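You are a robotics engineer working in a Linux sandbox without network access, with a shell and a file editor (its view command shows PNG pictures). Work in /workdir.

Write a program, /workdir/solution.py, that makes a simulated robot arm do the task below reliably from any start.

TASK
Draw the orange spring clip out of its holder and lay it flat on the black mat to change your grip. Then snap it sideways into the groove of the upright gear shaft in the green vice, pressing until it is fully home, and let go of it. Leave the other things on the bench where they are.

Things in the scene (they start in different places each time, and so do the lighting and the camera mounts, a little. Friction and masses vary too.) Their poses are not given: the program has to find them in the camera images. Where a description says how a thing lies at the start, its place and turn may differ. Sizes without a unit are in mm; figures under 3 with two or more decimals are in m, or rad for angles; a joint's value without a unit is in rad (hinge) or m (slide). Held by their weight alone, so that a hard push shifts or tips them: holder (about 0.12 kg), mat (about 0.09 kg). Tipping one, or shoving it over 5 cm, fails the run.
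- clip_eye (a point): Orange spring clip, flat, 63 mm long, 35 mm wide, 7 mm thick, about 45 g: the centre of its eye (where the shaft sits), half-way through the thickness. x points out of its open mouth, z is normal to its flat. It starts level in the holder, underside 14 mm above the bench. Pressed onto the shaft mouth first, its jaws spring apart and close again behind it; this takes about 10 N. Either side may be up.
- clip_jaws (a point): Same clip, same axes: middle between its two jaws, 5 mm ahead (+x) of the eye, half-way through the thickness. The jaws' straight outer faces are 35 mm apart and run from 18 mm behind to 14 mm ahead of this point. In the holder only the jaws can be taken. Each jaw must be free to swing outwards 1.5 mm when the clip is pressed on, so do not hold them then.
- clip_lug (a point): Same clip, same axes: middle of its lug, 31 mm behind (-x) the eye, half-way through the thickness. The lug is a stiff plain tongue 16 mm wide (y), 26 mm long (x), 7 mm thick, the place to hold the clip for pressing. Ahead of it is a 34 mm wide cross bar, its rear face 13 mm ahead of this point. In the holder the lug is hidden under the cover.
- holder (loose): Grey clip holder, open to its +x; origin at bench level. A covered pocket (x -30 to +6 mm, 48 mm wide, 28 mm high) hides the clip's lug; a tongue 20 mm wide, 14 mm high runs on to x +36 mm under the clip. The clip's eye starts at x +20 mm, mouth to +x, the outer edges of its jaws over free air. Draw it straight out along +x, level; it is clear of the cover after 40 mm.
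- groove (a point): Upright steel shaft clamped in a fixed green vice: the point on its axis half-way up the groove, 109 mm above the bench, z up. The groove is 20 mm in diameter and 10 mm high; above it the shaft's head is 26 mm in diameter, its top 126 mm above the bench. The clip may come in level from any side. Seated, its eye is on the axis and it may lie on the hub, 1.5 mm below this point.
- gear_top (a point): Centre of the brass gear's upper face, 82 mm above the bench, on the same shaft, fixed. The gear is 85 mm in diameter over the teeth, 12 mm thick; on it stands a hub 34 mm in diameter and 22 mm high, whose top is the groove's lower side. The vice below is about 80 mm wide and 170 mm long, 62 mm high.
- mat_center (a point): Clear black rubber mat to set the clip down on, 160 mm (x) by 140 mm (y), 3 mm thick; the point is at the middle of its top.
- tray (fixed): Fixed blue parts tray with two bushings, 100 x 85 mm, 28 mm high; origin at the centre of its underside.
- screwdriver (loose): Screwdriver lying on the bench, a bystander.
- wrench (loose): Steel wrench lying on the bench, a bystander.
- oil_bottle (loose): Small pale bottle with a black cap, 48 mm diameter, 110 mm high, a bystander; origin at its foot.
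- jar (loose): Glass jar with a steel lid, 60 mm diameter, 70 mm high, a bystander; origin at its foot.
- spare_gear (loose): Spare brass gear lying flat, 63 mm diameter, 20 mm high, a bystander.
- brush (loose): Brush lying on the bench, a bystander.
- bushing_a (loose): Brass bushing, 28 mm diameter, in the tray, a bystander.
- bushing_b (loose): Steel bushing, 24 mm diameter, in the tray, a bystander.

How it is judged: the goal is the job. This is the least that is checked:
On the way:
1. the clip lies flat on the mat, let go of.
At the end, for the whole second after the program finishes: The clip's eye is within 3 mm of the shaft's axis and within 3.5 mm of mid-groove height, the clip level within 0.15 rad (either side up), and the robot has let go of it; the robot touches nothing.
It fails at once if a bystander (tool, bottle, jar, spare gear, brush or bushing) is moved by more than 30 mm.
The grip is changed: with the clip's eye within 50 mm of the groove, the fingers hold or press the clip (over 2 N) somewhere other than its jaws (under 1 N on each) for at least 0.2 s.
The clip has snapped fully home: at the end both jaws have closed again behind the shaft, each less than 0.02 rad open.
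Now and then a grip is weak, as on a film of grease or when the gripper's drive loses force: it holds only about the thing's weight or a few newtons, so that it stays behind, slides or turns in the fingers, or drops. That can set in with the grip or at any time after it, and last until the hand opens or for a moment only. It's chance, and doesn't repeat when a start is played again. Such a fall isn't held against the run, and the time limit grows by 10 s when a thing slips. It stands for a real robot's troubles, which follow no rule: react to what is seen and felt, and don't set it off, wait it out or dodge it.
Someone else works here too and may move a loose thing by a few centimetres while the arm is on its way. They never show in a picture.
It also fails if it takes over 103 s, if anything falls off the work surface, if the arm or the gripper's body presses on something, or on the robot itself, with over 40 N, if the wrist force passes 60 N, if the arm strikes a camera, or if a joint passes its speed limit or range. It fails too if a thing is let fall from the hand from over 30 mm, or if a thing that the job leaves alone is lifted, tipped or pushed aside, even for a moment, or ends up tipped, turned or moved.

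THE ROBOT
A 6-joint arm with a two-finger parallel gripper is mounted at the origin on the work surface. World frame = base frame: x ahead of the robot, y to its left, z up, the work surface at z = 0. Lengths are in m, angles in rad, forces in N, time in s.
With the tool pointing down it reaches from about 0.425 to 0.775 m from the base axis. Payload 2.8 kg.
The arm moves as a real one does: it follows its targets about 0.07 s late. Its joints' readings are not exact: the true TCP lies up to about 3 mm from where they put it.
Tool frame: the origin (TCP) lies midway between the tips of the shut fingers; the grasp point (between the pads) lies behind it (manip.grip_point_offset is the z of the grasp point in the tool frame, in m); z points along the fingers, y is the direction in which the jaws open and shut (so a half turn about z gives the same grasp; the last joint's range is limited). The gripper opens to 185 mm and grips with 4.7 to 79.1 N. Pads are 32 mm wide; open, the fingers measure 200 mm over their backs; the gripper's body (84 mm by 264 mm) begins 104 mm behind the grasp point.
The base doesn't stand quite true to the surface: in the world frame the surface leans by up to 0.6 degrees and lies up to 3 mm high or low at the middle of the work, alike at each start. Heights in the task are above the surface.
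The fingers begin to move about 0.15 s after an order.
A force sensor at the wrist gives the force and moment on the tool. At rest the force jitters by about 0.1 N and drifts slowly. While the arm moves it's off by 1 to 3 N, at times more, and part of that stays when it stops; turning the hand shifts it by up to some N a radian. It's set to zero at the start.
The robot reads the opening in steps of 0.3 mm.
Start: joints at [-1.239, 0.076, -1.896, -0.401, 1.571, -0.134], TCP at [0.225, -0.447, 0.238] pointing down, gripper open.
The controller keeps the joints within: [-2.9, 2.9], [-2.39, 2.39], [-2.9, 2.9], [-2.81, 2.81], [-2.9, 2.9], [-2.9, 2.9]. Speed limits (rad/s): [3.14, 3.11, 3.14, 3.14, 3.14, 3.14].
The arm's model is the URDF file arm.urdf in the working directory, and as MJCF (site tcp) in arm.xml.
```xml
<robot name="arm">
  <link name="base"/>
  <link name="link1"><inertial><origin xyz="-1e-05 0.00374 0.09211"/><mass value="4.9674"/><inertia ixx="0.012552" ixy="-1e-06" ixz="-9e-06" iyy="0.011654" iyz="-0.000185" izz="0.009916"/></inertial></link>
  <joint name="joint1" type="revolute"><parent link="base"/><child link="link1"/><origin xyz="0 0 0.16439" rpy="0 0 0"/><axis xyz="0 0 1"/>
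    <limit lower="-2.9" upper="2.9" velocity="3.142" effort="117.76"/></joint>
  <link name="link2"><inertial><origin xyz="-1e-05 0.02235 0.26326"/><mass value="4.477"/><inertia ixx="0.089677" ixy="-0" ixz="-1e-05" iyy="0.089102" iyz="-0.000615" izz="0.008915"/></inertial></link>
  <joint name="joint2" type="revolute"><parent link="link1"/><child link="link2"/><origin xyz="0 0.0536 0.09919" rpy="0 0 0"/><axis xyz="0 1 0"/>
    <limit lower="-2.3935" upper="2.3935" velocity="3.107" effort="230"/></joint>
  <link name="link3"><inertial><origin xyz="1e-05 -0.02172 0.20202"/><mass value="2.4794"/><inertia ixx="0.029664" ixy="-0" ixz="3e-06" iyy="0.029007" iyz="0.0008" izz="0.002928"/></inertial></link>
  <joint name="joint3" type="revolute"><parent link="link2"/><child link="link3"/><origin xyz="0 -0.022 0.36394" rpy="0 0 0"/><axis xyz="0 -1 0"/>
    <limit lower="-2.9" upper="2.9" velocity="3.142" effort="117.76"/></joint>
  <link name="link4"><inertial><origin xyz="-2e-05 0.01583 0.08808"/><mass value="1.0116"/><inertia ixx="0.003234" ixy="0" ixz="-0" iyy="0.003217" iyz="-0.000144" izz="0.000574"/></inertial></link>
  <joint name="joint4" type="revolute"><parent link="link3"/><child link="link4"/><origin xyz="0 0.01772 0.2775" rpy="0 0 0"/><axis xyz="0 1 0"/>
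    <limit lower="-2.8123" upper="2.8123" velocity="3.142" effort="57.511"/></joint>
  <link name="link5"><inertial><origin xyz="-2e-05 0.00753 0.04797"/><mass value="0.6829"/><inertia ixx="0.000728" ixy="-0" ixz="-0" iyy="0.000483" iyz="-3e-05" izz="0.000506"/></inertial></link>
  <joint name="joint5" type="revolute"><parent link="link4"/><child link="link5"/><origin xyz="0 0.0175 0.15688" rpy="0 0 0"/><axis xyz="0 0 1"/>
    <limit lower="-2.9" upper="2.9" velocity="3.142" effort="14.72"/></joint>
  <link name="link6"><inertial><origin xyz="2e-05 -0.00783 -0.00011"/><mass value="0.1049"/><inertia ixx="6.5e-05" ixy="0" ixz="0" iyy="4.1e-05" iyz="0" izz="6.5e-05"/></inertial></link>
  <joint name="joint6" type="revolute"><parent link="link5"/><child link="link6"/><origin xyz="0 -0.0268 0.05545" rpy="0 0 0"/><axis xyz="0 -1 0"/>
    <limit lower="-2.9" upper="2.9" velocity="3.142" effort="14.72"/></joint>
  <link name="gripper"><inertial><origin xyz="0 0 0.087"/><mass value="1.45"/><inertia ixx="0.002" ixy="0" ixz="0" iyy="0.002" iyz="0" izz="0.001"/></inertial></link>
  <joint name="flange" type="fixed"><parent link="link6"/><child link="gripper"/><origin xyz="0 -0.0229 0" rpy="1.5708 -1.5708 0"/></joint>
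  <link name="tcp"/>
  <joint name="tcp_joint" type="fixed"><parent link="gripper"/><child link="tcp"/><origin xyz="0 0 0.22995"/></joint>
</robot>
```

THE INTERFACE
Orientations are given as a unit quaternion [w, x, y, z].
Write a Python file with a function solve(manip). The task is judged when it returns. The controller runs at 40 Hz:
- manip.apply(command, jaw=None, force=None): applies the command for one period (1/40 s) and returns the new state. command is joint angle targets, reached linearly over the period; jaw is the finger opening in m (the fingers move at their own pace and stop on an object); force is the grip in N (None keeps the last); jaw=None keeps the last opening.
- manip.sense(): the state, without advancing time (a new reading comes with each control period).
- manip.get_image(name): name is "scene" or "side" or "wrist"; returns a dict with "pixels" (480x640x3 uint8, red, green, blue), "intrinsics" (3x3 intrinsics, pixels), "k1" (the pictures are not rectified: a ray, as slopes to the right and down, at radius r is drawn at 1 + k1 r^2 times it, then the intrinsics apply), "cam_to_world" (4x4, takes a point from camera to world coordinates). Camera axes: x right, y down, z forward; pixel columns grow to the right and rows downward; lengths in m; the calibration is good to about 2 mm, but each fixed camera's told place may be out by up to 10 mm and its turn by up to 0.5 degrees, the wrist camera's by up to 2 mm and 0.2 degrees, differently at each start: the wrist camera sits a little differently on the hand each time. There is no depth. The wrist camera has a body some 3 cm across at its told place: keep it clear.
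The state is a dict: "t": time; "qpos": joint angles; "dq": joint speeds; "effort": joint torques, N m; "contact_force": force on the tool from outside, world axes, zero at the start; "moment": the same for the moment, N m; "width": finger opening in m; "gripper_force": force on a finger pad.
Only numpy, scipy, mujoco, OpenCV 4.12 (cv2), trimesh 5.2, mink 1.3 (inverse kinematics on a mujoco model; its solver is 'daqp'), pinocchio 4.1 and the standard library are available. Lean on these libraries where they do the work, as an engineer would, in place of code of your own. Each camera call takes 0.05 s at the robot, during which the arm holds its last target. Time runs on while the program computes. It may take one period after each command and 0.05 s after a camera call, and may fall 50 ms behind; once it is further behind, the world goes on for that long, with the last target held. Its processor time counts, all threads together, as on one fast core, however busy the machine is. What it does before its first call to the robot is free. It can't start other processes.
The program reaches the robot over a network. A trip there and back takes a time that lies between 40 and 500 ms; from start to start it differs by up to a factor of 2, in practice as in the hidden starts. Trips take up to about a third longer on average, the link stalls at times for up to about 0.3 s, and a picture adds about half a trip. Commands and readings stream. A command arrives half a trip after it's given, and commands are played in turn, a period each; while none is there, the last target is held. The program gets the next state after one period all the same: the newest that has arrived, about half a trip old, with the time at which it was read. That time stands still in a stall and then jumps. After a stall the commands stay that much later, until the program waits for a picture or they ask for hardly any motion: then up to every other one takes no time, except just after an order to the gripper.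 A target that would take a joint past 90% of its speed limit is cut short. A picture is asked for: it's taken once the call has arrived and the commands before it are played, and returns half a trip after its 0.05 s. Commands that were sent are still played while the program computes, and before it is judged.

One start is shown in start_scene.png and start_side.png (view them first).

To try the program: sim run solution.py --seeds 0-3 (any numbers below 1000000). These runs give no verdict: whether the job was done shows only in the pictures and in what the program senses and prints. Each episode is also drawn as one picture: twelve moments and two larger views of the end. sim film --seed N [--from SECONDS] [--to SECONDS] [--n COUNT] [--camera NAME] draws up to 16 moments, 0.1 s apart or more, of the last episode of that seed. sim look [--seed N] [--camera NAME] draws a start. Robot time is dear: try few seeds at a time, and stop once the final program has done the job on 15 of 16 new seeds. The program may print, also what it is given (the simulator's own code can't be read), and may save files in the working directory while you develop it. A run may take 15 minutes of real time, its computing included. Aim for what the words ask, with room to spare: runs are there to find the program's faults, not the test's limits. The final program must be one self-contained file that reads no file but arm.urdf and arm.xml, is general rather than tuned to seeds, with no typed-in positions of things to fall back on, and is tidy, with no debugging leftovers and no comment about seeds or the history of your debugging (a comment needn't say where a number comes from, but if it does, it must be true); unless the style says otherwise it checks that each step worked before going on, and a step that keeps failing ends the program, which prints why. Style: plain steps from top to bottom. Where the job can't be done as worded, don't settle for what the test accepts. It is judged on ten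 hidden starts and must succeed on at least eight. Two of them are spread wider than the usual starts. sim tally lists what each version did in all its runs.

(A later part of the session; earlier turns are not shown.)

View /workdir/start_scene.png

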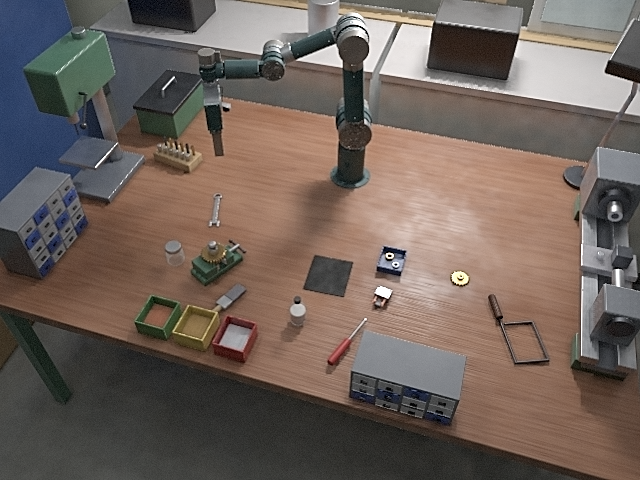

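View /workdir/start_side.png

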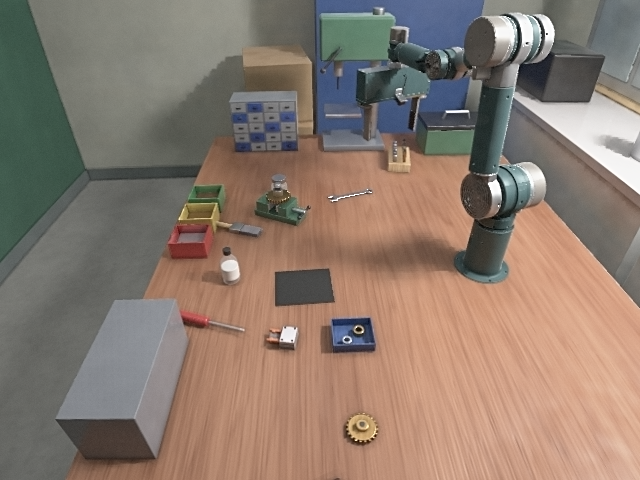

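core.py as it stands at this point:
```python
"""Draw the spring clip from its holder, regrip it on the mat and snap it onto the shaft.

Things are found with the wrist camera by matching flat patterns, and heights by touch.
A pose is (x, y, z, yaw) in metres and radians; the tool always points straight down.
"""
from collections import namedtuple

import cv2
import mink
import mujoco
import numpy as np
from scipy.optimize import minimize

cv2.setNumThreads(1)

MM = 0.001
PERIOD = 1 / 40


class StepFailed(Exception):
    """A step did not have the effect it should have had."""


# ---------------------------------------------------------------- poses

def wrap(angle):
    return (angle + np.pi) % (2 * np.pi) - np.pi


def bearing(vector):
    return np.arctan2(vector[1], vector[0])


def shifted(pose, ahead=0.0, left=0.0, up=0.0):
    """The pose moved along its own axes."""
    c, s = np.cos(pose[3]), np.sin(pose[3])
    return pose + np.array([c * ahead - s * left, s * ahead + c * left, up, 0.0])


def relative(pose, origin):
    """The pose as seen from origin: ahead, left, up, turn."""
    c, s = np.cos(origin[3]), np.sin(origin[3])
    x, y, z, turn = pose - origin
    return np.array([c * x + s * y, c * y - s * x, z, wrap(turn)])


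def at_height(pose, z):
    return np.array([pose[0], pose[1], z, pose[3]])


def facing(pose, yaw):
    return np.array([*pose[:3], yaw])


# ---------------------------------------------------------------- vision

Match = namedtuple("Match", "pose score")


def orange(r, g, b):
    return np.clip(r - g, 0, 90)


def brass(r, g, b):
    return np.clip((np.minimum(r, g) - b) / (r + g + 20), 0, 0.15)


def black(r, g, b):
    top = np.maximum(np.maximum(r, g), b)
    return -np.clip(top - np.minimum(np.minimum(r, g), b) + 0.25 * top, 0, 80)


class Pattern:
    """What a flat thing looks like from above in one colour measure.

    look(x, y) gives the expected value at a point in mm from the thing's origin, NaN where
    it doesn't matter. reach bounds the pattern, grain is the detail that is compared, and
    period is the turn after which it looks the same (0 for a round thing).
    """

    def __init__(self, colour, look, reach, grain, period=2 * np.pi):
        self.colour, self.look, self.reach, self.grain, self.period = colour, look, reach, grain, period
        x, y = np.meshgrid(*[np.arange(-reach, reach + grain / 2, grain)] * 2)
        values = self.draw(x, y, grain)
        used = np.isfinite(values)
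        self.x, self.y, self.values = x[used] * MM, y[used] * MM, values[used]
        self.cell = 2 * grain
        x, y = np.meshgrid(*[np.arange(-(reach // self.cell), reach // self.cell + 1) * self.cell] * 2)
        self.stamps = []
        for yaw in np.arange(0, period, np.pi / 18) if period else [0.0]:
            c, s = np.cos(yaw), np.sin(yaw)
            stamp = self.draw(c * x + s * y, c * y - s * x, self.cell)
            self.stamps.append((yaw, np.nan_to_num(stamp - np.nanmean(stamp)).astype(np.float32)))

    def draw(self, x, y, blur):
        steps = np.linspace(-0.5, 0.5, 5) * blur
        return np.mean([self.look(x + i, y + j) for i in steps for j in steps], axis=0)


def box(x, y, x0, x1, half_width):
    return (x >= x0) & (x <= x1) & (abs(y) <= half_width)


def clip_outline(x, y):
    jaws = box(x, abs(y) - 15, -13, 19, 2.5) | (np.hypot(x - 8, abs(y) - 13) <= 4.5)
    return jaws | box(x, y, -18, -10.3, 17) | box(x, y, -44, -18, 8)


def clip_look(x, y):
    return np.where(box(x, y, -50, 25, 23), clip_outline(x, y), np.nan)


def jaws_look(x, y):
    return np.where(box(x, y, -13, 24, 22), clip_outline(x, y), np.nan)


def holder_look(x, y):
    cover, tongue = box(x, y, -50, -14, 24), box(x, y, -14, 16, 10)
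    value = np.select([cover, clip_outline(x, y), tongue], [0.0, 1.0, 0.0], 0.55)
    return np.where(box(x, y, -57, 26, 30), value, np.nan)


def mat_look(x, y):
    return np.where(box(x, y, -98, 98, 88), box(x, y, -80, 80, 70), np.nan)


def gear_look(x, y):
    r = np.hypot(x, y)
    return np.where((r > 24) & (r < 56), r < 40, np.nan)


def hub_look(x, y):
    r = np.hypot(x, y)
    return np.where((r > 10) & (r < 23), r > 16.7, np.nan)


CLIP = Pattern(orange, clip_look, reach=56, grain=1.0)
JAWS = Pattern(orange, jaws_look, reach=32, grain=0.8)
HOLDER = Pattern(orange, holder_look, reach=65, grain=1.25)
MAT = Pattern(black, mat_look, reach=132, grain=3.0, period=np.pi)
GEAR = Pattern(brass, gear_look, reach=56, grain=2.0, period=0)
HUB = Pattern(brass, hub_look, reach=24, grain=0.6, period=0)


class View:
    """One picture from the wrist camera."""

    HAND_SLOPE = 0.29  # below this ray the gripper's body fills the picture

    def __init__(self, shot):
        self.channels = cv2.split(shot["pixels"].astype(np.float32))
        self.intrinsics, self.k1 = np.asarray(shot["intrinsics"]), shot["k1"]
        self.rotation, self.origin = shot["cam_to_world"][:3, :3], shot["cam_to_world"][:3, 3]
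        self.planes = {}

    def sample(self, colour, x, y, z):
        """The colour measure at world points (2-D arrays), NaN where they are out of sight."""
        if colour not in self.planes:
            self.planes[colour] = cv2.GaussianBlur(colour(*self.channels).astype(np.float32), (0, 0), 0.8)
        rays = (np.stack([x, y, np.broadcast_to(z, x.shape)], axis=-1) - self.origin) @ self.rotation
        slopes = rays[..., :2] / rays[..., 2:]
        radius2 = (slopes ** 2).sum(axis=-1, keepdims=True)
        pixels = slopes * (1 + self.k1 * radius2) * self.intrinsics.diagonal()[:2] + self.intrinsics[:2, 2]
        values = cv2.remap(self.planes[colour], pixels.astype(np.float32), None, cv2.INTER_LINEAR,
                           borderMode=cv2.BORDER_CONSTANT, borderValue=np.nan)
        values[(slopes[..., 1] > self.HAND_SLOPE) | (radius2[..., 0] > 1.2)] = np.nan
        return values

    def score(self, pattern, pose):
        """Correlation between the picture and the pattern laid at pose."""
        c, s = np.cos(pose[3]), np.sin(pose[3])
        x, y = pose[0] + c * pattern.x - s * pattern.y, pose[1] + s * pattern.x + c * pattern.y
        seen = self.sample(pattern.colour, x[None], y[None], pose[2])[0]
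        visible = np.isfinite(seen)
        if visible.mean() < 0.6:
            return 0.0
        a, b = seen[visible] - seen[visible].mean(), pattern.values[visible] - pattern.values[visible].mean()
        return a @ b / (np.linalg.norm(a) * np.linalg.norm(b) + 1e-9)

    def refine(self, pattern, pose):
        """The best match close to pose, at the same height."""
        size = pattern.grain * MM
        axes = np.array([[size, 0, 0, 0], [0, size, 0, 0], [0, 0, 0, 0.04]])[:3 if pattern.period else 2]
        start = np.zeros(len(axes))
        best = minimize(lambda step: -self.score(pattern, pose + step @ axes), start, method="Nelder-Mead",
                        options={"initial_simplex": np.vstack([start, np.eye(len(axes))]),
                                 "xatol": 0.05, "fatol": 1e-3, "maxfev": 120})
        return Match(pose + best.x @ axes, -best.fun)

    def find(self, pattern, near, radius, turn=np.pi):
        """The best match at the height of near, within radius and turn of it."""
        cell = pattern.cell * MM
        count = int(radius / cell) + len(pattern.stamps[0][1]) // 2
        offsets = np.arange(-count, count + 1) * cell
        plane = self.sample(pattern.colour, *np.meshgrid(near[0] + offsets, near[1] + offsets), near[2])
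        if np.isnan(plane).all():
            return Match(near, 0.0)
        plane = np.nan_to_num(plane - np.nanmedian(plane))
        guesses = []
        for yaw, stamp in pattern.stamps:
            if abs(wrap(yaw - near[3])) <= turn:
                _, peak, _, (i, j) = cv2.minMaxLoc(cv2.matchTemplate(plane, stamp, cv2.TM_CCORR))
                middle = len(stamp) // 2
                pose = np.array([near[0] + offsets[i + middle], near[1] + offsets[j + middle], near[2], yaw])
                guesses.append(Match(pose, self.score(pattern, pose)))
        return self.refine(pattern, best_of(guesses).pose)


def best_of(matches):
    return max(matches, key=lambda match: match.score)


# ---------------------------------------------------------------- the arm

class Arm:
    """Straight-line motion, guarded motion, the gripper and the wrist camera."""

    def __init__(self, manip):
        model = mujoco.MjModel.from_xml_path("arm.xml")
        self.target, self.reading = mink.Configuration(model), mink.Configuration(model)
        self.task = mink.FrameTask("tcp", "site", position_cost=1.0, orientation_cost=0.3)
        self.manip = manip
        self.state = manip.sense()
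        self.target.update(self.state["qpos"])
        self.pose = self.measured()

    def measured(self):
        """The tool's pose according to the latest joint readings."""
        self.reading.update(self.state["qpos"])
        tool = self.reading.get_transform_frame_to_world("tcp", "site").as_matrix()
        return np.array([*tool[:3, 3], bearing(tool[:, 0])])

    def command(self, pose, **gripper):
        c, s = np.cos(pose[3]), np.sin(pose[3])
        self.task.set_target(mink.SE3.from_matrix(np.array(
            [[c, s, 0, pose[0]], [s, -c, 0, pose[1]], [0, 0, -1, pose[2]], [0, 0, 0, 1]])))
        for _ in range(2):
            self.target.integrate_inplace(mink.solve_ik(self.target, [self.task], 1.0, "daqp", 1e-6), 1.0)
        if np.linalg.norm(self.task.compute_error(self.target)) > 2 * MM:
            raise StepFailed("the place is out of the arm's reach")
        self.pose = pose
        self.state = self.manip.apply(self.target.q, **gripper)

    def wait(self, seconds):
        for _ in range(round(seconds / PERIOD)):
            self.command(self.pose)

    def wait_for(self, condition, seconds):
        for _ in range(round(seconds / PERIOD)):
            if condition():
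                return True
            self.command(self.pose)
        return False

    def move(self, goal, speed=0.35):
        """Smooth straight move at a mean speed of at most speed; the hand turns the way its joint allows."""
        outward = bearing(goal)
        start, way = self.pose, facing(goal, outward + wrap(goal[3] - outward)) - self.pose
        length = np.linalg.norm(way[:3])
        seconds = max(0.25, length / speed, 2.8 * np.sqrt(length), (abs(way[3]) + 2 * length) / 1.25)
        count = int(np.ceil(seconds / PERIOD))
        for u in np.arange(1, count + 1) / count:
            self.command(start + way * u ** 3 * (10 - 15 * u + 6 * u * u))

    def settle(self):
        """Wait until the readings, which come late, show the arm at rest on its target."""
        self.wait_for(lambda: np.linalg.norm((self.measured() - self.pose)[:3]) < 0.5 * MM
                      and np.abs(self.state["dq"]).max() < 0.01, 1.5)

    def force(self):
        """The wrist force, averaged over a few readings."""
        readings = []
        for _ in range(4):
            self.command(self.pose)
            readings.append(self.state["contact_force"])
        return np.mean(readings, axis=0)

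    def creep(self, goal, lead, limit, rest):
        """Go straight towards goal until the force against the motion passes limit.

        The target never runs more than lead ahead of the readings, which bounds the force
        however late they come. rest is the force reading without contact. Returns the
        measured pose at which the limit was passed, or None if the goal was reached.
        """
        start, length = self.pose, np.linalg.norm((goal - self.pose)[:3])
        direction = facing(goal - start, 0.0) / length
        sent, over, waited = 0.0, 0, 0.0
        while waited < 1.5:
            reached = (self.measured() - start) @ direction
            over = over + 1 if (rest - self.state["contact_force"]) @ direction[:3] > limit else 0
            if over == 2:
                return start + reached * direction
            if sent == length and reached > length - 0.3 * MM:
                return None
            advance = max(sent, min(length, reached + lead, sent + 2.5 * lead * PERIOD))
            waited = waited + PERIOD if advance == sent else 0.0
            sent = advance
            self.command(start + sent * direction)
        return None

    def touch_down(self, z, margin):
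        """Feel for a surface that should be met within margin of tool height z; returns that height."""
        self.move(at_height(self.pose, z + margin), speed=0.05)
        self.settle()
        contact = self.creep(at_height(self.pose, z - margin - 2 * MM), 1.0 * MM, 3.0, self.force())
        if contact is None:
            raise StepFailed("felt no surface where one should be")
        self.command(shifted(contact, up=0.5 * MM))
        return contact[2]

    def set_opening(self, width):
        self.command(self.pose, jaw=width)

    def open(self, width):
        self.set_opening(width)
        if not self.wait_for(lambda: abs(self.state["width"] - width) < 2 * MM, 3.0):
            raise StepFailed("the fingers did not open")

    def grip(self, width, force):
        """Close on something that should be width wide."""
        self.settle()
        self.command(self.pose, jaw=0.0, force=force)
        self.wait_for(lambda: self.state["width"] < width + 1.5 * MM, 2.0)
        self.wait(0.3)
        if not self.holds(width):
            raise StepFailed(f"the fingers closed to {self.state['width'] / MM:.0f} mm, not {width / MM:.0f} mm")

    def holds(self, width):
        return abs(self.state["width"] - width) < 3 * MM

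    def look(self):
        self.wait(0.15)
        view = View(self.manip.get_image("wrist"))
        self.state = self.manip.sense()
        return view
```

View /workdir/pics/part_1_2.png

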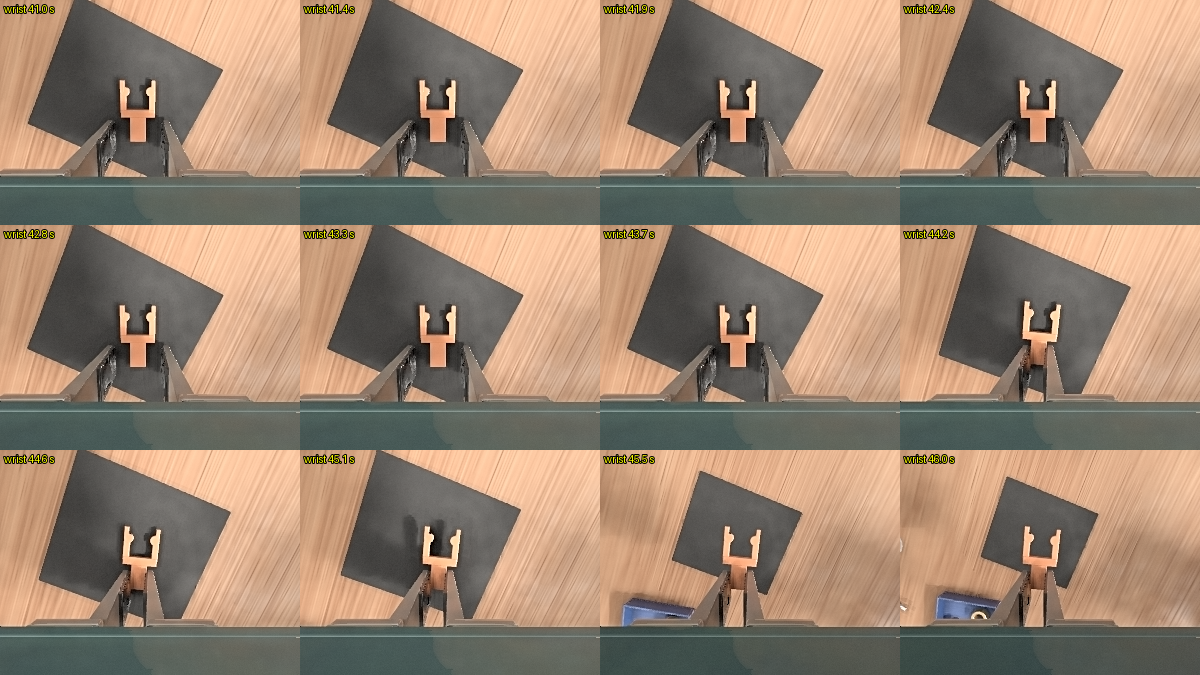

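```bash
cd /workdir; cat > t1.py <<'E'
from core import *
import pickle,time
np.set_printoptions(precision=3,suppress=True)
for f in ['0779','2b47']:
    im=pickle.load(open(f'd/{f}.pkl','rb'))[0]
    for k in list(im)[:3]:
        v=View(im[k]);o=[]
        for n,p,z in [('gear',GEAR,.082),('mat',MAT,.003),('hold',HOLDER,.021),('clip',CLIP,.004)]:
            t=time.time();m=v.find(p,np.array([.56,v.origin[1],z,0]),.3);o.append(f'{n} {m.pose[:2]} {m.score:.2f} {time.time()-t:.2f}s')
        print(f,k,*o)
    k=list(im)[8];v=View(im[k]);m=v.find(CLIP,np.array([*v.origin[:2],.0053,0]),.08)
    for z in np.arange(-.015,.03,.005):
        p=m.pose.copy();p[:3]=v.origin+(p[:3]-v.origin)*(z-v.origin[2])/(p[2]-v.origin[2]);print(round(z,3),round(v.refine(CLIP,p).score,3),end=' | ')
    print()
E
python t1.py
```

```text
0779 0_2 gear [ 0.599 -0.274] 0.76 0.01s mat [ 0.517 -0.126] 0.98 0.02s hold [ 0.613 -0.224] 0.65 0.05s clip [ 0.46  -0.003] 0.45 0.05s
0779 1_5 gear [ 0.599 -0.266] 0.59 0.01s mat [ 0.516 -0.124] 0.96 0.02s hold [ 0.491 -0.001] 0.89 0.05s clip [0.747 0.19 ] 0.57 0.05s
0779 2_7 gear [0.467 0.408] 0.25 0.01s mat [ 0.408 -0.008] 0.49 0.02s hold [0.492 0.001] 0.73 0.05s clip [0.747 0.179] 0.56 0.05s
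-0.015 0.703 | -0.01 0.729 | -0.005 0.755 | 0.0 0.778 | 0.005 0.798 | 0.01 0.809 | 0.015 0.809 | 0.02 0.8 | 0.025 0.781 | 
2b47 0_2 gear [ 0.572 -0.252] 0.72 0.01s mat [ 0.481 -0.016] 0.87 0.02s hold [ 0.586 -0.296] 0.65 0.05s clip [ 0.514 -0.243] 0.44 0.06s
2b47 1_5 gear [ 0.573 -0.245] 0.55 0.01s mat [ 0.48  -0.015] 0.98 0.02s hold [0.44  0.232] 0.83 0.05s clip [0.775 0.124] 0.59 0.06s
2b47 2_7 gear [0.602 0.1  ] 0.35 0.01s mat [ 0.49  -0.003] 0.72 0.02s hold [0.438 0.233] 0.85 0.05s clip [0.752 0.15 ] 0.60 0.06s
-0.015 0.829 | -0.01 0.853 | -0.005 0.873 | 0.0 0.89 | 0.005 0.902 | 0.01 0.908 | 0.015 0.905 | 0.02 0.891 | 0.025 0.867 |
```

```bash
cd /workdir; python - <<'E'
s=open('core.py').read()
head=s[:s.index("    def move(self, goal")]
head=head.replace("return np.clip(r - g, 0, 90)","return np.clip(np.minimum(r - g, 3.5 * (g - b)), 0, 90)")
head=head.replace('''class Pattern:''','''def blue(r, g, b):
    return (b - r) / (b + r + 30)


class Pattern:''')
head=head.replace('''def holder_look''','''def seated_look(x, y):
    return np.where(box(x, y, -32, 24, 22) & (np.hypot(x, y) > 17), clip_outline(x, y), np.nan)


def holder_look''')
head=head.replace('''HOLDER = Pattern''','''SEATED = Pattern(orange, seated_look, reach=40, grain=0.8)
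HOLDER = Pattern''')
head=head.replace('''    def score(self, pattern''','''    def patch(self, colour, pose, xs, ys):
        """The colour measure on a grid of points given in the frame of pose."""
        x, y = np.meshgrid(xs, ys)
        c, s = np.cos(pose[3]), np.sin(pose[3])
        return self.sample(colour, pose[0] + c * x - s * y, pose[1] + s * x + c * y, pose[2])

    def along_ray(self, pose, z):
        """What is seen at pose, if it really lies at height z."""
        scale = (z - self.origin[2]) / (pose[2] - self.origin[2])
        return np.array([*(self.origin + scale * (pose[:3] - self.origin)), pose[3]])

    def score(self, pattern''')
head=head.replace("from collections import namedtuple\n","from collections import namedtuple\nfrom dataclasses import dataclass\n")
head=head.replace('''PERIOD = 1 / 40
''','''PERIOD = 1 / 40
TRIES = 4

# Heights above the bench, from the task.
MAT_TOP, CLIP_IN_HOLDER, COVER_TOP, TRAY_TOP = 3 * MM, 14 * MM, 28 * MM, 28 * MM
VICE_TOP, GEAR_TOP, HUB_TOP, GROOVE, HEAD_TOP = 62 * MM, 82 * MM, 104 * MM, 109 * MM, 126 * MM

# The clip; places on it are measured ahead of its eye.
THICKNESS, JAWS_WIDTH, LUG_WIDTH = 7 * MM, 35 * MM, 16 * MM
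COVER_MIDDLE = -32 * MM  # of the holder, while the clip is in it
JAWS_HOLD = 6 * MM  # middle of the pads on the jaws
LUG_HOLD = -34 * MM  # middle of the pads on the lug, their front edges at the cross bar
DRAW, SHORTEST_DRAW = 40 * MM, 35 * MM

# The hand.
PAD_HALF, BODY_HEIGHT, BODY_HALF = 16 * MM, 115 * MM, np.array([42, 132]) * MM
WIDE_OPEN, JAWS_OPEN, LUG_OPEN = 180 * MM, 44 * MM, 26 * MM
JAWS_FORCE, LUG_FORCE, LIGHT_FORCE = 18.0, 55.0, 6.0
TURN_LIMIT = 2.1  # of the hand, either way from pointing away from the base
CARRY_HEIGHT = 60 * MM

# A move takes its pace times the root of its length. Joint friction bends brisk moves by millimetres.
BRISK, GENTLE, STEADY = 2.8, 6.0, 12.0

# Where the hand goes to look over the work area, until the thing it looks for is in sight.
STATIONS = [np.array([x, y, 0.36, 0.0]) for x, y in
            [(0.56, -0.20), (0.56, 0.16), (0.50, 0.36), (0.64, -0.02), (0.48, -0.02), (0.52, -0.40)]]
''')
head=head.replace('''# ---------------------------------------------------------------- vision''','''def comfortable(pose, limit=TURN_LIMIT):
    """The pose with its yaw held to what the wrist does easily there."""
    return facing(pose, bearing(pose) + np.clip(wrap(pose[3] - bearing(pose)), -limit, limit))


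# ---------------------------------------------------------------- vision''')
body='''    def move(self, goal, pace=BRISK):
        """Smooth straight move; the hand turns the way round that its joint allows."""
        outward = bearing(goal)
        start, way = self.pose, facing(goal, outward + wrap(goal[3] - outward)) - self.pose
        length = np.linalg.norm(way[:3])
        seconds = max(0.25, pace * np.sqrt(length), (abs(way[3]) + 2 * length) / 1.25)
        count = int(np.ceil(seconds / PERIOD))
        for u in np.arange(1, count + 1) / count:
            self.command(start + way * u ** 3 * (10 - 15 * u + 6 * u * u))

    def rise_to(self, z):
        if self.pose[2] < z:
            self.move(at_height(self.pose, z))

    def settle(self):
        """Wait until the readings, which come late, show the arm at rest on its target."""
        self.wait_for(lambda: np.linalg.norm((self.measured() - self.pose)[:3]) < 0.6 * MM
                      and np.abs(self.state["dq"]).max() < 0.015, 1.2)

    def force(self):
        return np.array(self.state["contact_force"])

    def creep(self, goal, lead, limit, rest):
        """Go straight towards goal until the force against the motion passes limit.

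        The target runs only about lead ahead of the readings, which bounds the force however
        late they come. rest is the force reading without contact. Returns the measured pose
        at which the limit was passed, or None if the goal was reached first.
        """
        start, length = self.pose, np.linalg.norm((goal - self.pose)[:3])
        direction = facing(goal - start, 0.0) / length
        sent, over, waited = 0.0, 0, 0.0
        while waited < 1.0:
            reached = (self.measured() - start) @ direction
            over = over + 1 if (rest - self.force()) @ direction[:3] > limit else 0
            if over == 2:
                return start + reached * direction
            if sent == length and reached > length - 0.3 * MM:
                break
            waited += PERIOD * (sent == length)
            sent = min(length, sent + np.clip(reached + lead - sent, 0.8 * MM * PERIOD, 2.5 * lead * PERIOD))
            self.command(start + sent * direction)
        return None

    def touch_down(self, z, margin, lead=1.3 * MM):
        """Feel for a surface expected within margin of height z, lift clear of it and return its height."""
        rest = self.force()
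        self.move(at_height(self.pose, z + margin), GENTLE)
        contact = self.creep(at_height(self.pose, z - margin - 2 * MM), lead, 6.0, rest)
        if contact is None:
            raise StepFailed("felt no surface where one should be")
        self.command(shifted(contact, up=1.5 * MM))
        self.move(shifted(contact, up=4 * MM))
        if contact[2] > z + margin + 1 * MM:
            raise StepFailed("met something above the expected surface")
        return contact[2]

    def set_opening(self, width):
        self.command(self.pose, jaw=width)

    def open(self, width):
        self.set_opening(width)
        if not self.wait_for(lambda: abs(self.state["width"] - width) < 2 * MM, 3.0):
            raise StepFailed("the fingers did not open")

    def grip(self, width, force):
        """Close on something that should be width wide."""
        self.settle()
        self.command(self.pose, jaw=0.0, force=force)
        self.wait_for(lambda: self.state["width"] < width + 1.5 * MM, 2.0)
        self.wait(0.2)
        if not self.holds(width):
            raise StepFailed(f"the fingers closed to {self.state['width'] / MM:.0f} mm, not {width / MM:.0f} mm")

    def holds(self, width):
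        return abs(self.state["width"] - width) < 3 * MM

    def look(self):
        self.wait(0.1)
        view = View(self.manip.get_image("wrist"))
        self.state = self.manip.sense()
        return view


# ---------------------------------------------------------------- finding things

@dataclass
class Scene:
    """What is known of the bench. Heights are as the arm's joint readings give them."""

    bench: float = 0.0  # height of the bench where it was last felt
    shaft: np.ndarray = None  # the top of its head
    mat: np.ndarray = None  # the middle of its top
    holder: np.ndarray = None  # where the clip's eye is when it is in it
    clip: np.ndarray = None  # the eye, half-way through the thickness; None while it is lost


def require(match, score, complaint):
    if match.score < score:
        raise StepFailed(f"{complaint} (match {match.score:.2f})")
    return match.pose


def survey(arm, views, pattern, z, sure, name):
    """Find a thing from the stations, going on to the next until the match is sure."""
    matches = []
    for index, station in enumerate(STATIONS):
        if index == len(views):
            arm.rise_to(0.16)
            arm.set_opening(WIDE_OPEN)
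            arm.move(station)
            views.append(arm.look())
        matches.append(views[index].find(pattern, at_height(station, z), radius=0.3))
        if matches[-1].score > sure:
            break
    return require(best_of(matches), 0.8 * sure, f"can't find the {name}")


def look_for_lost_clip(arm, scene):
    """Search from above for the clip after a fall, wherever it has come to rest."""
    arm.rise_to(0.14)
    arm.set_opening(WIDE_OPEN)
    for place in (arm.pose, scene.mat, scene.shaft, scene.holder):
        arm.move(shifted(facing(at_height(place, 0.24), bearing(place)), ahead=-15 * MM))
        view = arm.look()
        heights = scene.bench + np.array([0.0, VICE_TOP, GEAR_TOP + 10 * MM]) + THICKNESS
        match = best_of([view.find(CLIP, at_height(place, z), radius=0.22) for z in heights])
        if match.score > 0.6:
            return match.pose
        match = view.find(HOLDER, scene.holder, radius=0.06)
        if match.score > 0.8:
            return view.find(JAWS, match.pose, radius=0.02, turn=0.3).pose
    raise StepFailed("can't find the clip")


def in_holder(scene):
    ahead, left, _, turn = relative(scene.clip, scene.holder)
    return -5 * MM < ahead < 32 * MM and abs(left) < 6 * MM and abs(turn) < 0.3


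def on_mat(scene):
    corners = [shifted(scene.clip, x * MM, y * MM) for x, y in [(19, 17), (19, -17), (-44, 8), (-44, -8)]]
    return all((abs(relative(corner, scene.mat)[:2]) < [80 * MM, 70 * MM]).all() for corner in corners)


def on_shaft(scene):
    offset = scene.clip - scene.shaft
    return np.hypot(*offset[:2]) < 25 * MM and -30 * MM < offset[2] < -8 * MM


def hand_fits(scene, tool):
    """Whether the wrist can turn to this pose and the gripper's body stays clear of the shaft."""
    ahead, left, up, _ = relative(scene.shaft, tool)
    clear = up < BODY_HEIGHT - 10 * MM or (np.abs([ahead, left]) > BODY_HALF + 22 * MM).any()
    return clear and abs(wrap(tool[3] - bearing(tool))) <= TURN_LIMIT + 0.1


def held_clip(view, pattern, expected):
    """The pose of the clip if it sits in the fingers as expected, else None."""
    match = view.refine(pattern, expected)
    ahead, left, _, turn = relative(match.pose, expected)
    return match.pose if match.score > 0.6 and np.hypot(ahead, left) < 6 * MM and abs(turn) < 0.15 else None


# ---------------------------------------------------------------- the steps

def measure_shaft(arm, scene, views):
    """Find the shaft's axis by eye and the top of its head by touch."""
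    gear = survey(arm, views, GEAR, GEAR_TOP, 0.62, "gear")
    above = facing(at_height(gear, HEAD_TOP + 25 * MM), bearing(gear))
    arm.set_opening(4 * MM)
    arm.move(shifted(above, ahead=-68 * MM))
    hub = require(arm.look().find(HUB, at_height(gear, HUB_TOP), radius=0.025), 0.7, "can't see the hub")
    arm.move(facing(at_height(hub, HEAD_TOP + 15 * MM), above[3]))
    scene.shaft = at_height(hub, arm.touch_down(HEAD_TOP, margin=4.5 * MM))
    scene.bench = scene.shaft[2] - HEAD_TOP


def find_mat_and_holder(arm, scene, views):
    scene.mat = survey(arm, views, MAT, scene.bench + MAT_TOP, 0.85, "mat")
    scene.holder = survey(arm, views, HOLDER, scene.bench + CLIP_IN_HOLDER + THICKNESS, 0.78, "holder")
    scene.clip = scene.holder


def room_ahead(view, clip, bench):
    """How far the fingers on the clip's jaws can go ahead before they would meet the tray."""
    distances = np.arange(0, 50) * MM
    front = at_height(shifted(clip, JAWS_HOLD + PAD_HALF), bench + TRAY_TOP)
    blocked = (view.patch(blue, front, distances, np.arange(-29, 30) * MM) > 0.08).sum(axis=0) >= 2
    return distances[blocked.argmax()] if blocked.any() else np.inf


def draw_from_holder(arm, scene):
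    """Take the clip by its jaws and draw it straight out. Returns its pose in the hand."""
    arm.set_opening(JAWS_OPEN)
    arm.move(at_height(shifted(scene.holder, COVER_MIDDLE), scene.bench + CARRY_HEIGHT))
    view = arm.look()
    match = view.find(HOLDER, scene.holder, radius=0.06, turn=0.9)
    if match.score > 0.8:
        scene.holder = match.pose
    elif view.find(JAWS, scene.clip, radius=0.01, turn=0.3).score < 0.55:
        raise StepFailed("the clip is not where it was")

    arm.set_opening(20 * MM)
    arm.move(at_height(shifted(scene.holder, COVER_MIDDLE), scene.bench + COVER_TOP + 18 * MM))
    scene.bench = arm.touch_down(scene.bench + COVER_TOP, margin=3.5 * MM) - COVER_TOP
    arm.set_opening(JAWS_OPEN)
    arm.move(at_height(arm.pose, scene.bench + COVER_TOP + 8 * MM))
    view = arm.look()
    near = at_height(shifted(scene.holder, 12 * MM), scene.bench + CLIP_IN_HOLDER + THICKNESS / 2)
    scene.clip = require(view.find(JAWS, near, radius=0.025, turn=0.3), 0.55, "can't see the clip's jaws")
    if not in_holder(scene):
        raise StepFailed("the holder has moved")

    # If the tray stands in the way the draw is cut short, and if need be the holder is eased back first.
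    drawn = max(0.0, relative(scene.clip, scene.holder)[0])
    room = room_ahead(view, scene.clip, scene.bench) - 3 * MM
    draw = np.clip(room + drawn, SHORTEST_DRAW, DRAW) - drawn
    if draw - room > 25 * MM:
        raise StepFailed("the tray leaves no room to draw the clip")
    hold = shifted(scene.clip, JAWS_HOLD)
    arm.move(at_height(hold, arm.pose[2]))
    arm.move(at_height(hold, scene.bench + CLIP_IN_HOLDER - 0.8 * MM), GENTLE)
    arm.grip(JAWS_WIDTH, JAWS_FORCE)
    in_hand = relative(scene.clip, arm.pose)
    if draw > room:
        arm.move(shifted(arm.pose, room - draw - drawn - 2 * MM), STEADY)
        scene.holder = shifted(scene.holder, room - draw)
    arm.move(shifted(hold, min(draw, room), up=-in_hand[2]), STEADY)

    view = arm.look()
    clip = held_clip(view, CLIP, clip_in(arm.pose, in_hand))
    if clip is None or not arm.holds(JAWS_WIDTH) or not lug_is_free(view, clip):
        arm.open(JAWS_OPEN)
        raise StepFailed("the clip did not come clear of the holder")
    return in_hand


def clip_in(tool, in_hand):
    return facing(shifted(tool, *in_hand[:3]), tool[3] + in_hand[3])


def lug_is_free(view, clip):
    """Whether the lug shows, and no part of the holder has followed it."""
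    across = np.arange(-4, 5) * MM
    lug = view.patch(orange, shifted(clip, up=THICKNESS / 2), np.arange(-34, -28) * MM, across)
    bar = view.patch(orange, shifted(clip, up=THICKNESS / 2), np.arange(-16, -12) * MM, across)
    return np.nanmean(lug) > 0.5 * np.nanmean(bar)


def pick_up_fallen(arm, scene):
    """Take the clip by its jaws from where it has fallen. Returns its pose in the hand."""
    in_hand = np.array([0.0, 0.0, THICKNESS / 2 - 1 * MM, 0.0])
    if abs(wrap(scene.clip[3] - bearing(scene.clip))) > TURN_LIMIT:
        in_hand[3] = np.pi
    hold = facing(scene.clip, scene.clip[3] - in_hand[3])
    if not hand_fits(scene, hold):
        raise StepFailed("the clip lies too close to the shaft for the hand")
    arm.set_opening(JAWS_OPEN + 4 * MM)
    arm.move(at_height(hold, arm.pose[2]))
    arm.move(shifted(hold, up=35 * MM))
    floor = arm.touch_down(hold[2] - THICKNESS / 2, margin=9 * MM, lead=2 * MM)
    arm.move(at_height(hold, floor + 1 * MM), GENTLE)
    arm.grip(JAWS_WIDTH, JAWS_FORCE)
    return in_hand


def look_closely(arm, scene):
    """Measure the pose and height of the loose clip from near by."""
    near_vice = np.hypot(*(scene.clip - scene.shaft)[:2]) < 0.2
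    z = max(scene.clip[2] + 55 * MM, scene.shaft[2] + 12 * MM if near_vice else 0.0)
    arm.set_opening(100 * MM)
    arm.move(at_height(shifted(facing(scene.clip, bearing(scene.clip)), -45 * MM), z))
    view = arm.look()
    pose = view.find(CLIP, scene.clip, radius=0.04, turn=0.5).pose
    heights = scene.clip[2] + np.arange(-30, 36, 5) * MM
    match = best_of([view.refine(CLIP, view.along_ray(pose, z)) for z in heights])
    pose = require(match, 0.55, "can't see the fallen clip")
    scene.clip = view.along_ray(pose, max(pose[2] - THICKNESS, scene.bench + THICKNESS / 2))
    match = view.find(MAT, scene.mat, radius=0.05, turn=0.5)
    if match.score > 0.7:
        scene.mat = match.pose


def lay_on_mat(arm, scene, in_hand, width):
    """Carry the held clip to the mat, set it down with its mouth towards the shaft and let go."""
    def hand_over_mat(z):
        yaw = comfortable(facing(scene.mat, bearing(scene.shaft - scene.mat)), 1.6)[3] - in_hand[3]
        yaw = comfortable(facing(scene.mat, yaw))[3]
        eye = shifted(facing(scene.mat, yaw + in_hand[3]), 12 * MM)
        return at_height(shifted(facing(eye, yaw), -in_hand[0]), z)

    near_vice = np.hypot(*(arm.pose - scene.shaft)[:2]) < 0.2
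    arm.rise_to(max(scene.bench + CARRY_HEIGHT, arm.pose[2] + 5 * MM, scene.shaft[2] - 10 * MM if near_vice else 0))
    arm.move(hand_over_mat(arm.pose[2]))
    view = arm.look()
    if not arm.holds(width):
        raise StepFailed("the clip fell on the way to the mat")
    scene.mat = require(view.find(MAT, scene.mat, radius=0.06, turn=0.6), 0.5, "can't see the mat")
    level = scene.bench + MAT_TOP

    if held_clip(view, CLIP, clip_in(arm.pose, in_hand)) is None:
        # It has turned and hangs: sweep it down away from its low end, so that it swings flat on the mat.
        sweep = np.sign(12 * MM * np.cos(in_hand[3]) - in_hand[0])
        low = hand_over_mat(level + 8 * MM)
        arm.move(shifted(low, -sweep * 52 * MM, up=52 * MM))
        arm.command(arm.pose, force=LIGHT_FORCE)
        arm.move(low, GENTLE)
    else:
        arm.move(hand_over_mat(level + 20 * MM))
    level = arm.touch_down(level, margin=3 * MM)
    scene.bench, scene.mat = level - MAT_TOP, at_height(scene.mat, level)
    arm.move(at_height(arm.pose, level + 1 * MM), GENTLE)
    arm.wait(0.1)
    arm.open(JAWS_OPEN + 4 * MM)
    scene.clip = at_height(clip_in(arm.pose, in_hand), level + THICKNESS / 2)

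    arm.move(at_height(arm.pose, level + 25 * MM))
    arm.move(at_height(shifted(comfortable(scene.clip), LUG_HOLD - 5 * MM), level + 25 * MM))
    view = arm.look()
    scene.clip = require(view.find(CLIP, scene.clip, radius=0.06), 0.7, "the clip is not lying flat")
    scene.mat = require(view.find(MAT, scene.mat, radius=0.05, turn=0.5), 0.5, "can't see the mat")
    if not on_mat(scene):
        raise StepFailed("the clip is not on the mat")


def bring_to_mat(arm, scene):
    if scene.clip is None:
        scene.clip = look_for_lost_clip(arm, scene)
        if not in_holder(scene):
            look_closely(arm, scene)
            if on_shaft(scene):
                return
            if on_mat(scene) and hand_fits(scene, shifted(scene.clip, LUG_HOLD)):
                scene.clip = at_height(scene.clip, scene.mat[2] + THICKNESS / 2)
                return
    in_hand = draw_from_holder(arm, scene) if in_holder(scene) else pick_up_fallen(arm, scene)
    lay_on_mat(arm, scene, in_hand, JAWS_WIDTH)


def grip_lug(arm, scene):
    """Take the clip by its lug with the pads against the cross bar. Returns its pose in the hand."""
    hold = shifted(scene.clip, LUG_HOLD, up=1.2 * MM - THICKNESS / 2)
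    behind = shifted(hold, -4.5 * MM)
    arm.set_opening(LUG_OPEN)
    arm.move(at_height(behind, arm.pose[2]))
    if arm.pose[2] > hold[2] + 30 * MM:
        arm.move(shifted(behind, up=25 * MM))
    arm.move(behind, GENTLE)
    arm.move(shifted(hold, 0.5 * MM), GENTLE)
    arm.grip(LUG_WIDTH, LUG_FORCE)
    return np.array([-LUG_HOLD, 0.0, scene.clip[2] - arm.measured()[2], 0.0])


def line_up(arm, scene, in_hand):
    """Bring the held clip before the groove. Returns the hand's pose with the clip home."""
    heading = comfortable(facing(scene.shaft, bearing(scene.shaft - scene.mat)), 1.6)
    groove = shifted(heading, up=GROOVE - HEAD_TOP)
    before = shifted(groove, -in_hand[0] - 44 * MM, up=-in_hand[2])
    arm.rise_to(before[2])
    arm.move(before)
    view = arm.look()
    if not arm.holds(LUG_WIDTH):
        raise StepFailed("the clip fell on the way to the shaft")
    clip = held_clip(view, JAWS, clip_in(arm.pose, in_hand))
    if clip is None:
        lay_on_mat(arm, scene, in_hand, LUG_WIDTH)
        raise StepFailed("the clip turned in the fingers")
    hub = view.find(HUB, shifted(groove, up=HUB_TOP - GROOVE), radius=0.01)
    scene.shaft = at_height(require(hub, 0.6, "can't see the hub"), scene.shaft[2])
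    return facing(arm.pose + [*(scene.shaft - clip)[:2], 0, 0], arm.pose[3])


def press_home(arm, scene, home, in_hand):
    """Press until the shaft is felt at the back of the eye, then let go."""
    start = arm.pose
    if relative(home, start)[0] > 34 * MM:
        arm.move(shifted(home, -33 * MM), GENTLE)
    rest = arm.force()
    blocked = arm.creep(shifted(home, -1.5 * MM), 3.5 * MM, 20.0, rest)
    if blocked is not None and relative(home, blocked)[0] > 4 * MM:
        arm.command(blocked)
        arm.move(start, GENTLE)
        lay_on_mat(arm, scene, in_hand, LUG_WIDTH)
        raise StepFailed("the clip did not enter the groove")
    stop = blocked if blocked is not None else arm.creep(shifted(home, 3 * MM), 1.5 * MM, 9.0, rest)
    if stop is not None:
        arm.move(shifted(stop, -0.5 * MM))
    arm.open(LUG_OPEN + 4 * MM)
    arm.move(shifted(arm.pose, -8 * MM))
    arm.move(shifted(home, -34 * MM, up=35 * MM))


def check_seated(arm, scene):
    view = arm.look()
    groove = facing(shifted(scene.shaft, up=GROOVE - HEAD_TOP), arm.pose[3])
    clip = require(view.find(SEATED, groove, radius=0.02, turn=0.5), 0.6, "the clip is not on the shaft")
    gap = np.hypot(*(clip - groove)[:2])
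    if gap > 2.2 * MM:
        raise StepFailed(f"the clip's eye is {gap / MM:.1f} mm from the shaft's axis")
    print(f"The clip is seated, its eye {gap / MM:.1f} mm from the axis.")


def snap_on(arm, scene):
    if scene.clip is None:
        bring_to_mat(arm, scene)
    half_on = on_shaft(scene)
    if half_on:
        scene.clip = at_height(scene.clip, scene.shaft[2] + GROOVE - HEAD_TOP - 1 * MM)
    in_hand = grip_lug(arm, scene)
    if half_on:
        home = arm.pose + [*(scene.shaft - scene.clip)[:2], 0, 0]
    else:
        home = line_up(arm, scene, in_hand)
    press_home(arm, scene, home, in_hand)
    check_seated(arm, scene)


def attempt(arm, scene, step, *args):
    """Run a step, and again with open fingers and a fresh look for the clip if it fails."""
    for _ in range(TRIES):
        try:
            return step(arm, scene, *args)
        except StepFailed as trouble:
            print(f"{arm.state['t']:.0f} s, {step.__name__}: {trouble}")
            reason = trouble
            scene.clip = None
    raise StepFailed(f"{step.__name__} failed {TRIES} times, last because {reason}")


def solve(manip):
    arm, scene, views = Arm(manip), Scene(), []
    try:
        attempt(arm, scene, measure_shaft, views)
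        attempt(arm, scene, find_mat_and_holder, views)
        attempt(arm, scene, bring_to_mat)
        attempt(arm, scene, snap_on)
    except StepFailed as trouble:
        print(f"Giving up: {trouble}")
'''
open('solution.py','w').write(head+body)
E
cat >> rec.py <<'E'
def _wrap(name):
    f=globals()[name]
    def g(*a,**k):
        r=f(*a,**k); print('  %.1f %s'%(a[0].state['t'],name), '' if r is None else np.round(np.array(r)*1000,1)); return r
    g.__name__=name; globals()[name]=g
for _n in 'survey look_for_lost_clip draw_from_holder pick_up_fallen look_closely lay_on_mat grip_lug line_up press_home'.split(): _wrap(_n)
_td=Arm.touch_down
def _td2(s,z,*a,**k):
    t=s.state['t'];r=_td(s,z,*a,**k);print('  touch exp %.1f got %.1f in %.1fs'%(z*1e3,r*1e3,s.state['t']-t));return r
Arm.touch_down=_td2
_rq=require
_sc=[]
def require(m,s,c): _sc.append('%s:%.2f'%(c.split()[-1],m.score)); return _rq(m,s,c)
_hc=held_clip
def held_clip(v,p,e):
    m=v.refine(p,e);print('  held',np.round(relative(m.pose,e)*1000,1),round(m.score,2));return _hc(v,p,e)
_ra=room_ahead
def room_ahead(*a):
    r=_ra(*a);_sc.append('room:%.3f'%r);return r
_s2=solve
def solve(m):
    _sc.clear();_s2(m);print(*_sc)
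E
cat solution.py rec.py > dev.py; sim run dev.py --seeds 0-3
```

```text
seed 0: ran (50.9 s, 0.11 s of it while the program computed)
  peaks (forces smoothed over 0.04 s; joint_speed as a share of its limit): {'wrist_N': 23.82, 'joint_speed': 0.41}
  printed:
      2.3 survey [ 545.9 -238.4   82.     0. ]
      touch exp 126.0 got 124.8 in 3.5s
      8.5 survey [481.2 -59.6   1.8  45.8]
      11.6 survey [ 525.9  201.1   19.8 5376.5]
      touch exp 26.8 got 28.1 in 2.6s
      held [-0.  -0.6  0.  -9.1] 0.81
      24.4 draw_from_holder [-6.   0.   4.3  0. ]
      held [ 0.4 -0.9  0.  -4.3] 0.85
      touch exp 3.1 got 1.7 in 3.6s
      34.2 lay_on_mat 
      37.0 grip_lug [34.   0.   2.3  0. ]
      held [  0.2  -0.5   0.  -12.7] 0.82
      39.5 line_up [  534.9  -205.7   105.5 -1232.3]
      48.9 press_home 
    The clip is seated, its eye 0.2 mm from the axis.
    log 0978
    gear:0.75 hub:0.96 mat:0.99 holder:0.91 jaws:0.79 room:0.031 mat:0.74 flat:0.94 mat:0.82 hub:0.97 shaft:0.93
seed 1: ran (72.28 s, 0.42 s of it while the program computed)
  peaks (forces smoothed over 0.04 s; joint_speed as a share of its limit): {'wrist_N': 21.33, 'joint_speed': 0.71}
  printed:
      2.4 survey [ 599.9 -273.9   82.     0. ]
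      touch exp 126.0 got 125.1 in 3.7s
      8.8 survey [ 516.1 -125.     2.1  -19.2]
      8.8 survey [ 490.7   -1.3   20.1 6161.5]
      touch exp 27.1 got 26.7 in 3.3s
      held [ 0.9  1.4  0.  16.8] 0.72
      21.6 draw_from_holder [-6.   0.   4.3  0. ]
      held [-1.5  2.4  0.  13.6] 0.88
      touch exp 1.7 got 1.8 in 2.9s
      30.2 lay_on_mat 
      33.1 grip_lug [34.   0.   2.3  0. ]
      held [ 0.1  1.   0.  -2.8] 0.78
      35.6 line_up [  583.2  -244.4   105.8 -1072.9]
      held [ -0.3   1.7   0.  -33.7] 0.84
    49 s, snap_on: met something above the expected surface
      51.5 look_for_lost_clip [ 546.8 -149.4    5.8 5297. ]
      53.3 look_closely 
      57.9 grip_lug [34.   0.   2.3  0. ]
      held [  0.4   1.2   0.  -11.5] 0.82
      60.3 line_up [  582.6  -244.4   105.8 -1063.4]
      70.1 press_home 
    The clip is seated, its eye 0.7 mm from the axis.
    log 3ddd
    gear:0.78 hub:0.97 mat:0.98 holder:0.85 jaws:0.71 room:inf mat:0.74 flat:0.84 mat:0.75 hub:0.97 mat:0.76 clip:0.93 hub:0.97 shaft:0.90
seed 2: ran (55.69 s, 0.12 s of it while the program computed)
  peaks (forces smoothed over 0.04 s; joint_speed as a share of its limit): {'wrist_N': 25.57, 'joint_speed': 0.44}; upsets: ['mat was moved 19 mm at 27.9 s']
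  printed:
      2.5 survey [ 571.9 -252.1   82.     0. ]
      touch exp 126.0 got 124.9 in 4.4s
      9.8 survey [480.6 -16.1   1.9 -83.7]
      13.1 survey [ 438.8  232.8   19.9 5958.7]
      touch exp 26.9 got 27.4 in 3.3s
      held [-0.6 -0.1  0.  -1.7] 0.81
      26.4 draw_from_holder [-6.  -0.   4.3  0. ]
      held [ -0.3  -1.4   0.  -10.7] 0.88
      touch exp 2.4 got 1.9 in 3.5s
      36.4 lay_on_mat 
      39.7 grip_lug [34.   0.   2.3  0. ]
      held [-0.  -0.4  0.  -7.1] 0.77
      42.7 line_up [  561.2  -217.6   105.6 -1257.8]
      53.4 press_home 
    The clip is seated, its eye 0.4 mm from the axis.
    log 8c85
    gear:0.71 hub:0.96 mat:0.97 holder:0.87 jaws:0.78 room:inf mat:0.73 flat:0.90 mat:0.82 hub:0.96 shaft:0.92
seed 3: ran (51.97 s, 0.17 s of it while the program computed)
  peaks (forces smoothed over 0.04 s; joint_speed as a share of its limit): {'wrist_N': 29.14, 'joint_speed': 0.39}; upsets: ['mat was moved 25 mm at 13.9 s']
  printed:
      2.4 survey [ 579.2 -378.5   82.     0. ]
      touch exp 126.0 got 124.7 in 3.9s
      12.5 survey [451.9  92.9   1.7 -67.9]
      12.5 survey [578.8 376.4  19.7  44.7]
      touch exp 26.7 got 29.1 in 2.3s
      held [-1.   0.3  0.   4. ] 0.9
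      24.4 draw_from_holder [-6.   0.   4.3  0. ]
      held [ 0.1  0.3  0.  -3.1] 0.88
      touch exp 4.1 got 2.0 in 3.7s
      34.5 lay_on_mat 
      37.3 grip_lug [34.   0.   2.6  0. ]
      held [ 0.  -0.3  0.   1.9] 0.88
      40.8 line_up [  570.1  -346.2   105.1 -1294.2]
      49.8 press_home 
    The clip is seated, its eye 0.5 mm from the axis.
    log 5a6e
    gear:0.75 hub:0.96 mat:0.99 holder:0.86 jaws:0.85 room:inf mat:0.67 flat:0.96 mat:0.83 hub:0.97 shaft:0.93
seed 0 drawn, picture: /workdir/pics/film_10_0.png
seed 1 drawn, picture: /workdir/pics/film_10_1.png
seed 2 drawn, picture: /workdir/pics/film_10_2.png
seed 3 drawn, picture: /workdir/pics/film_10_3.png
4 run
```

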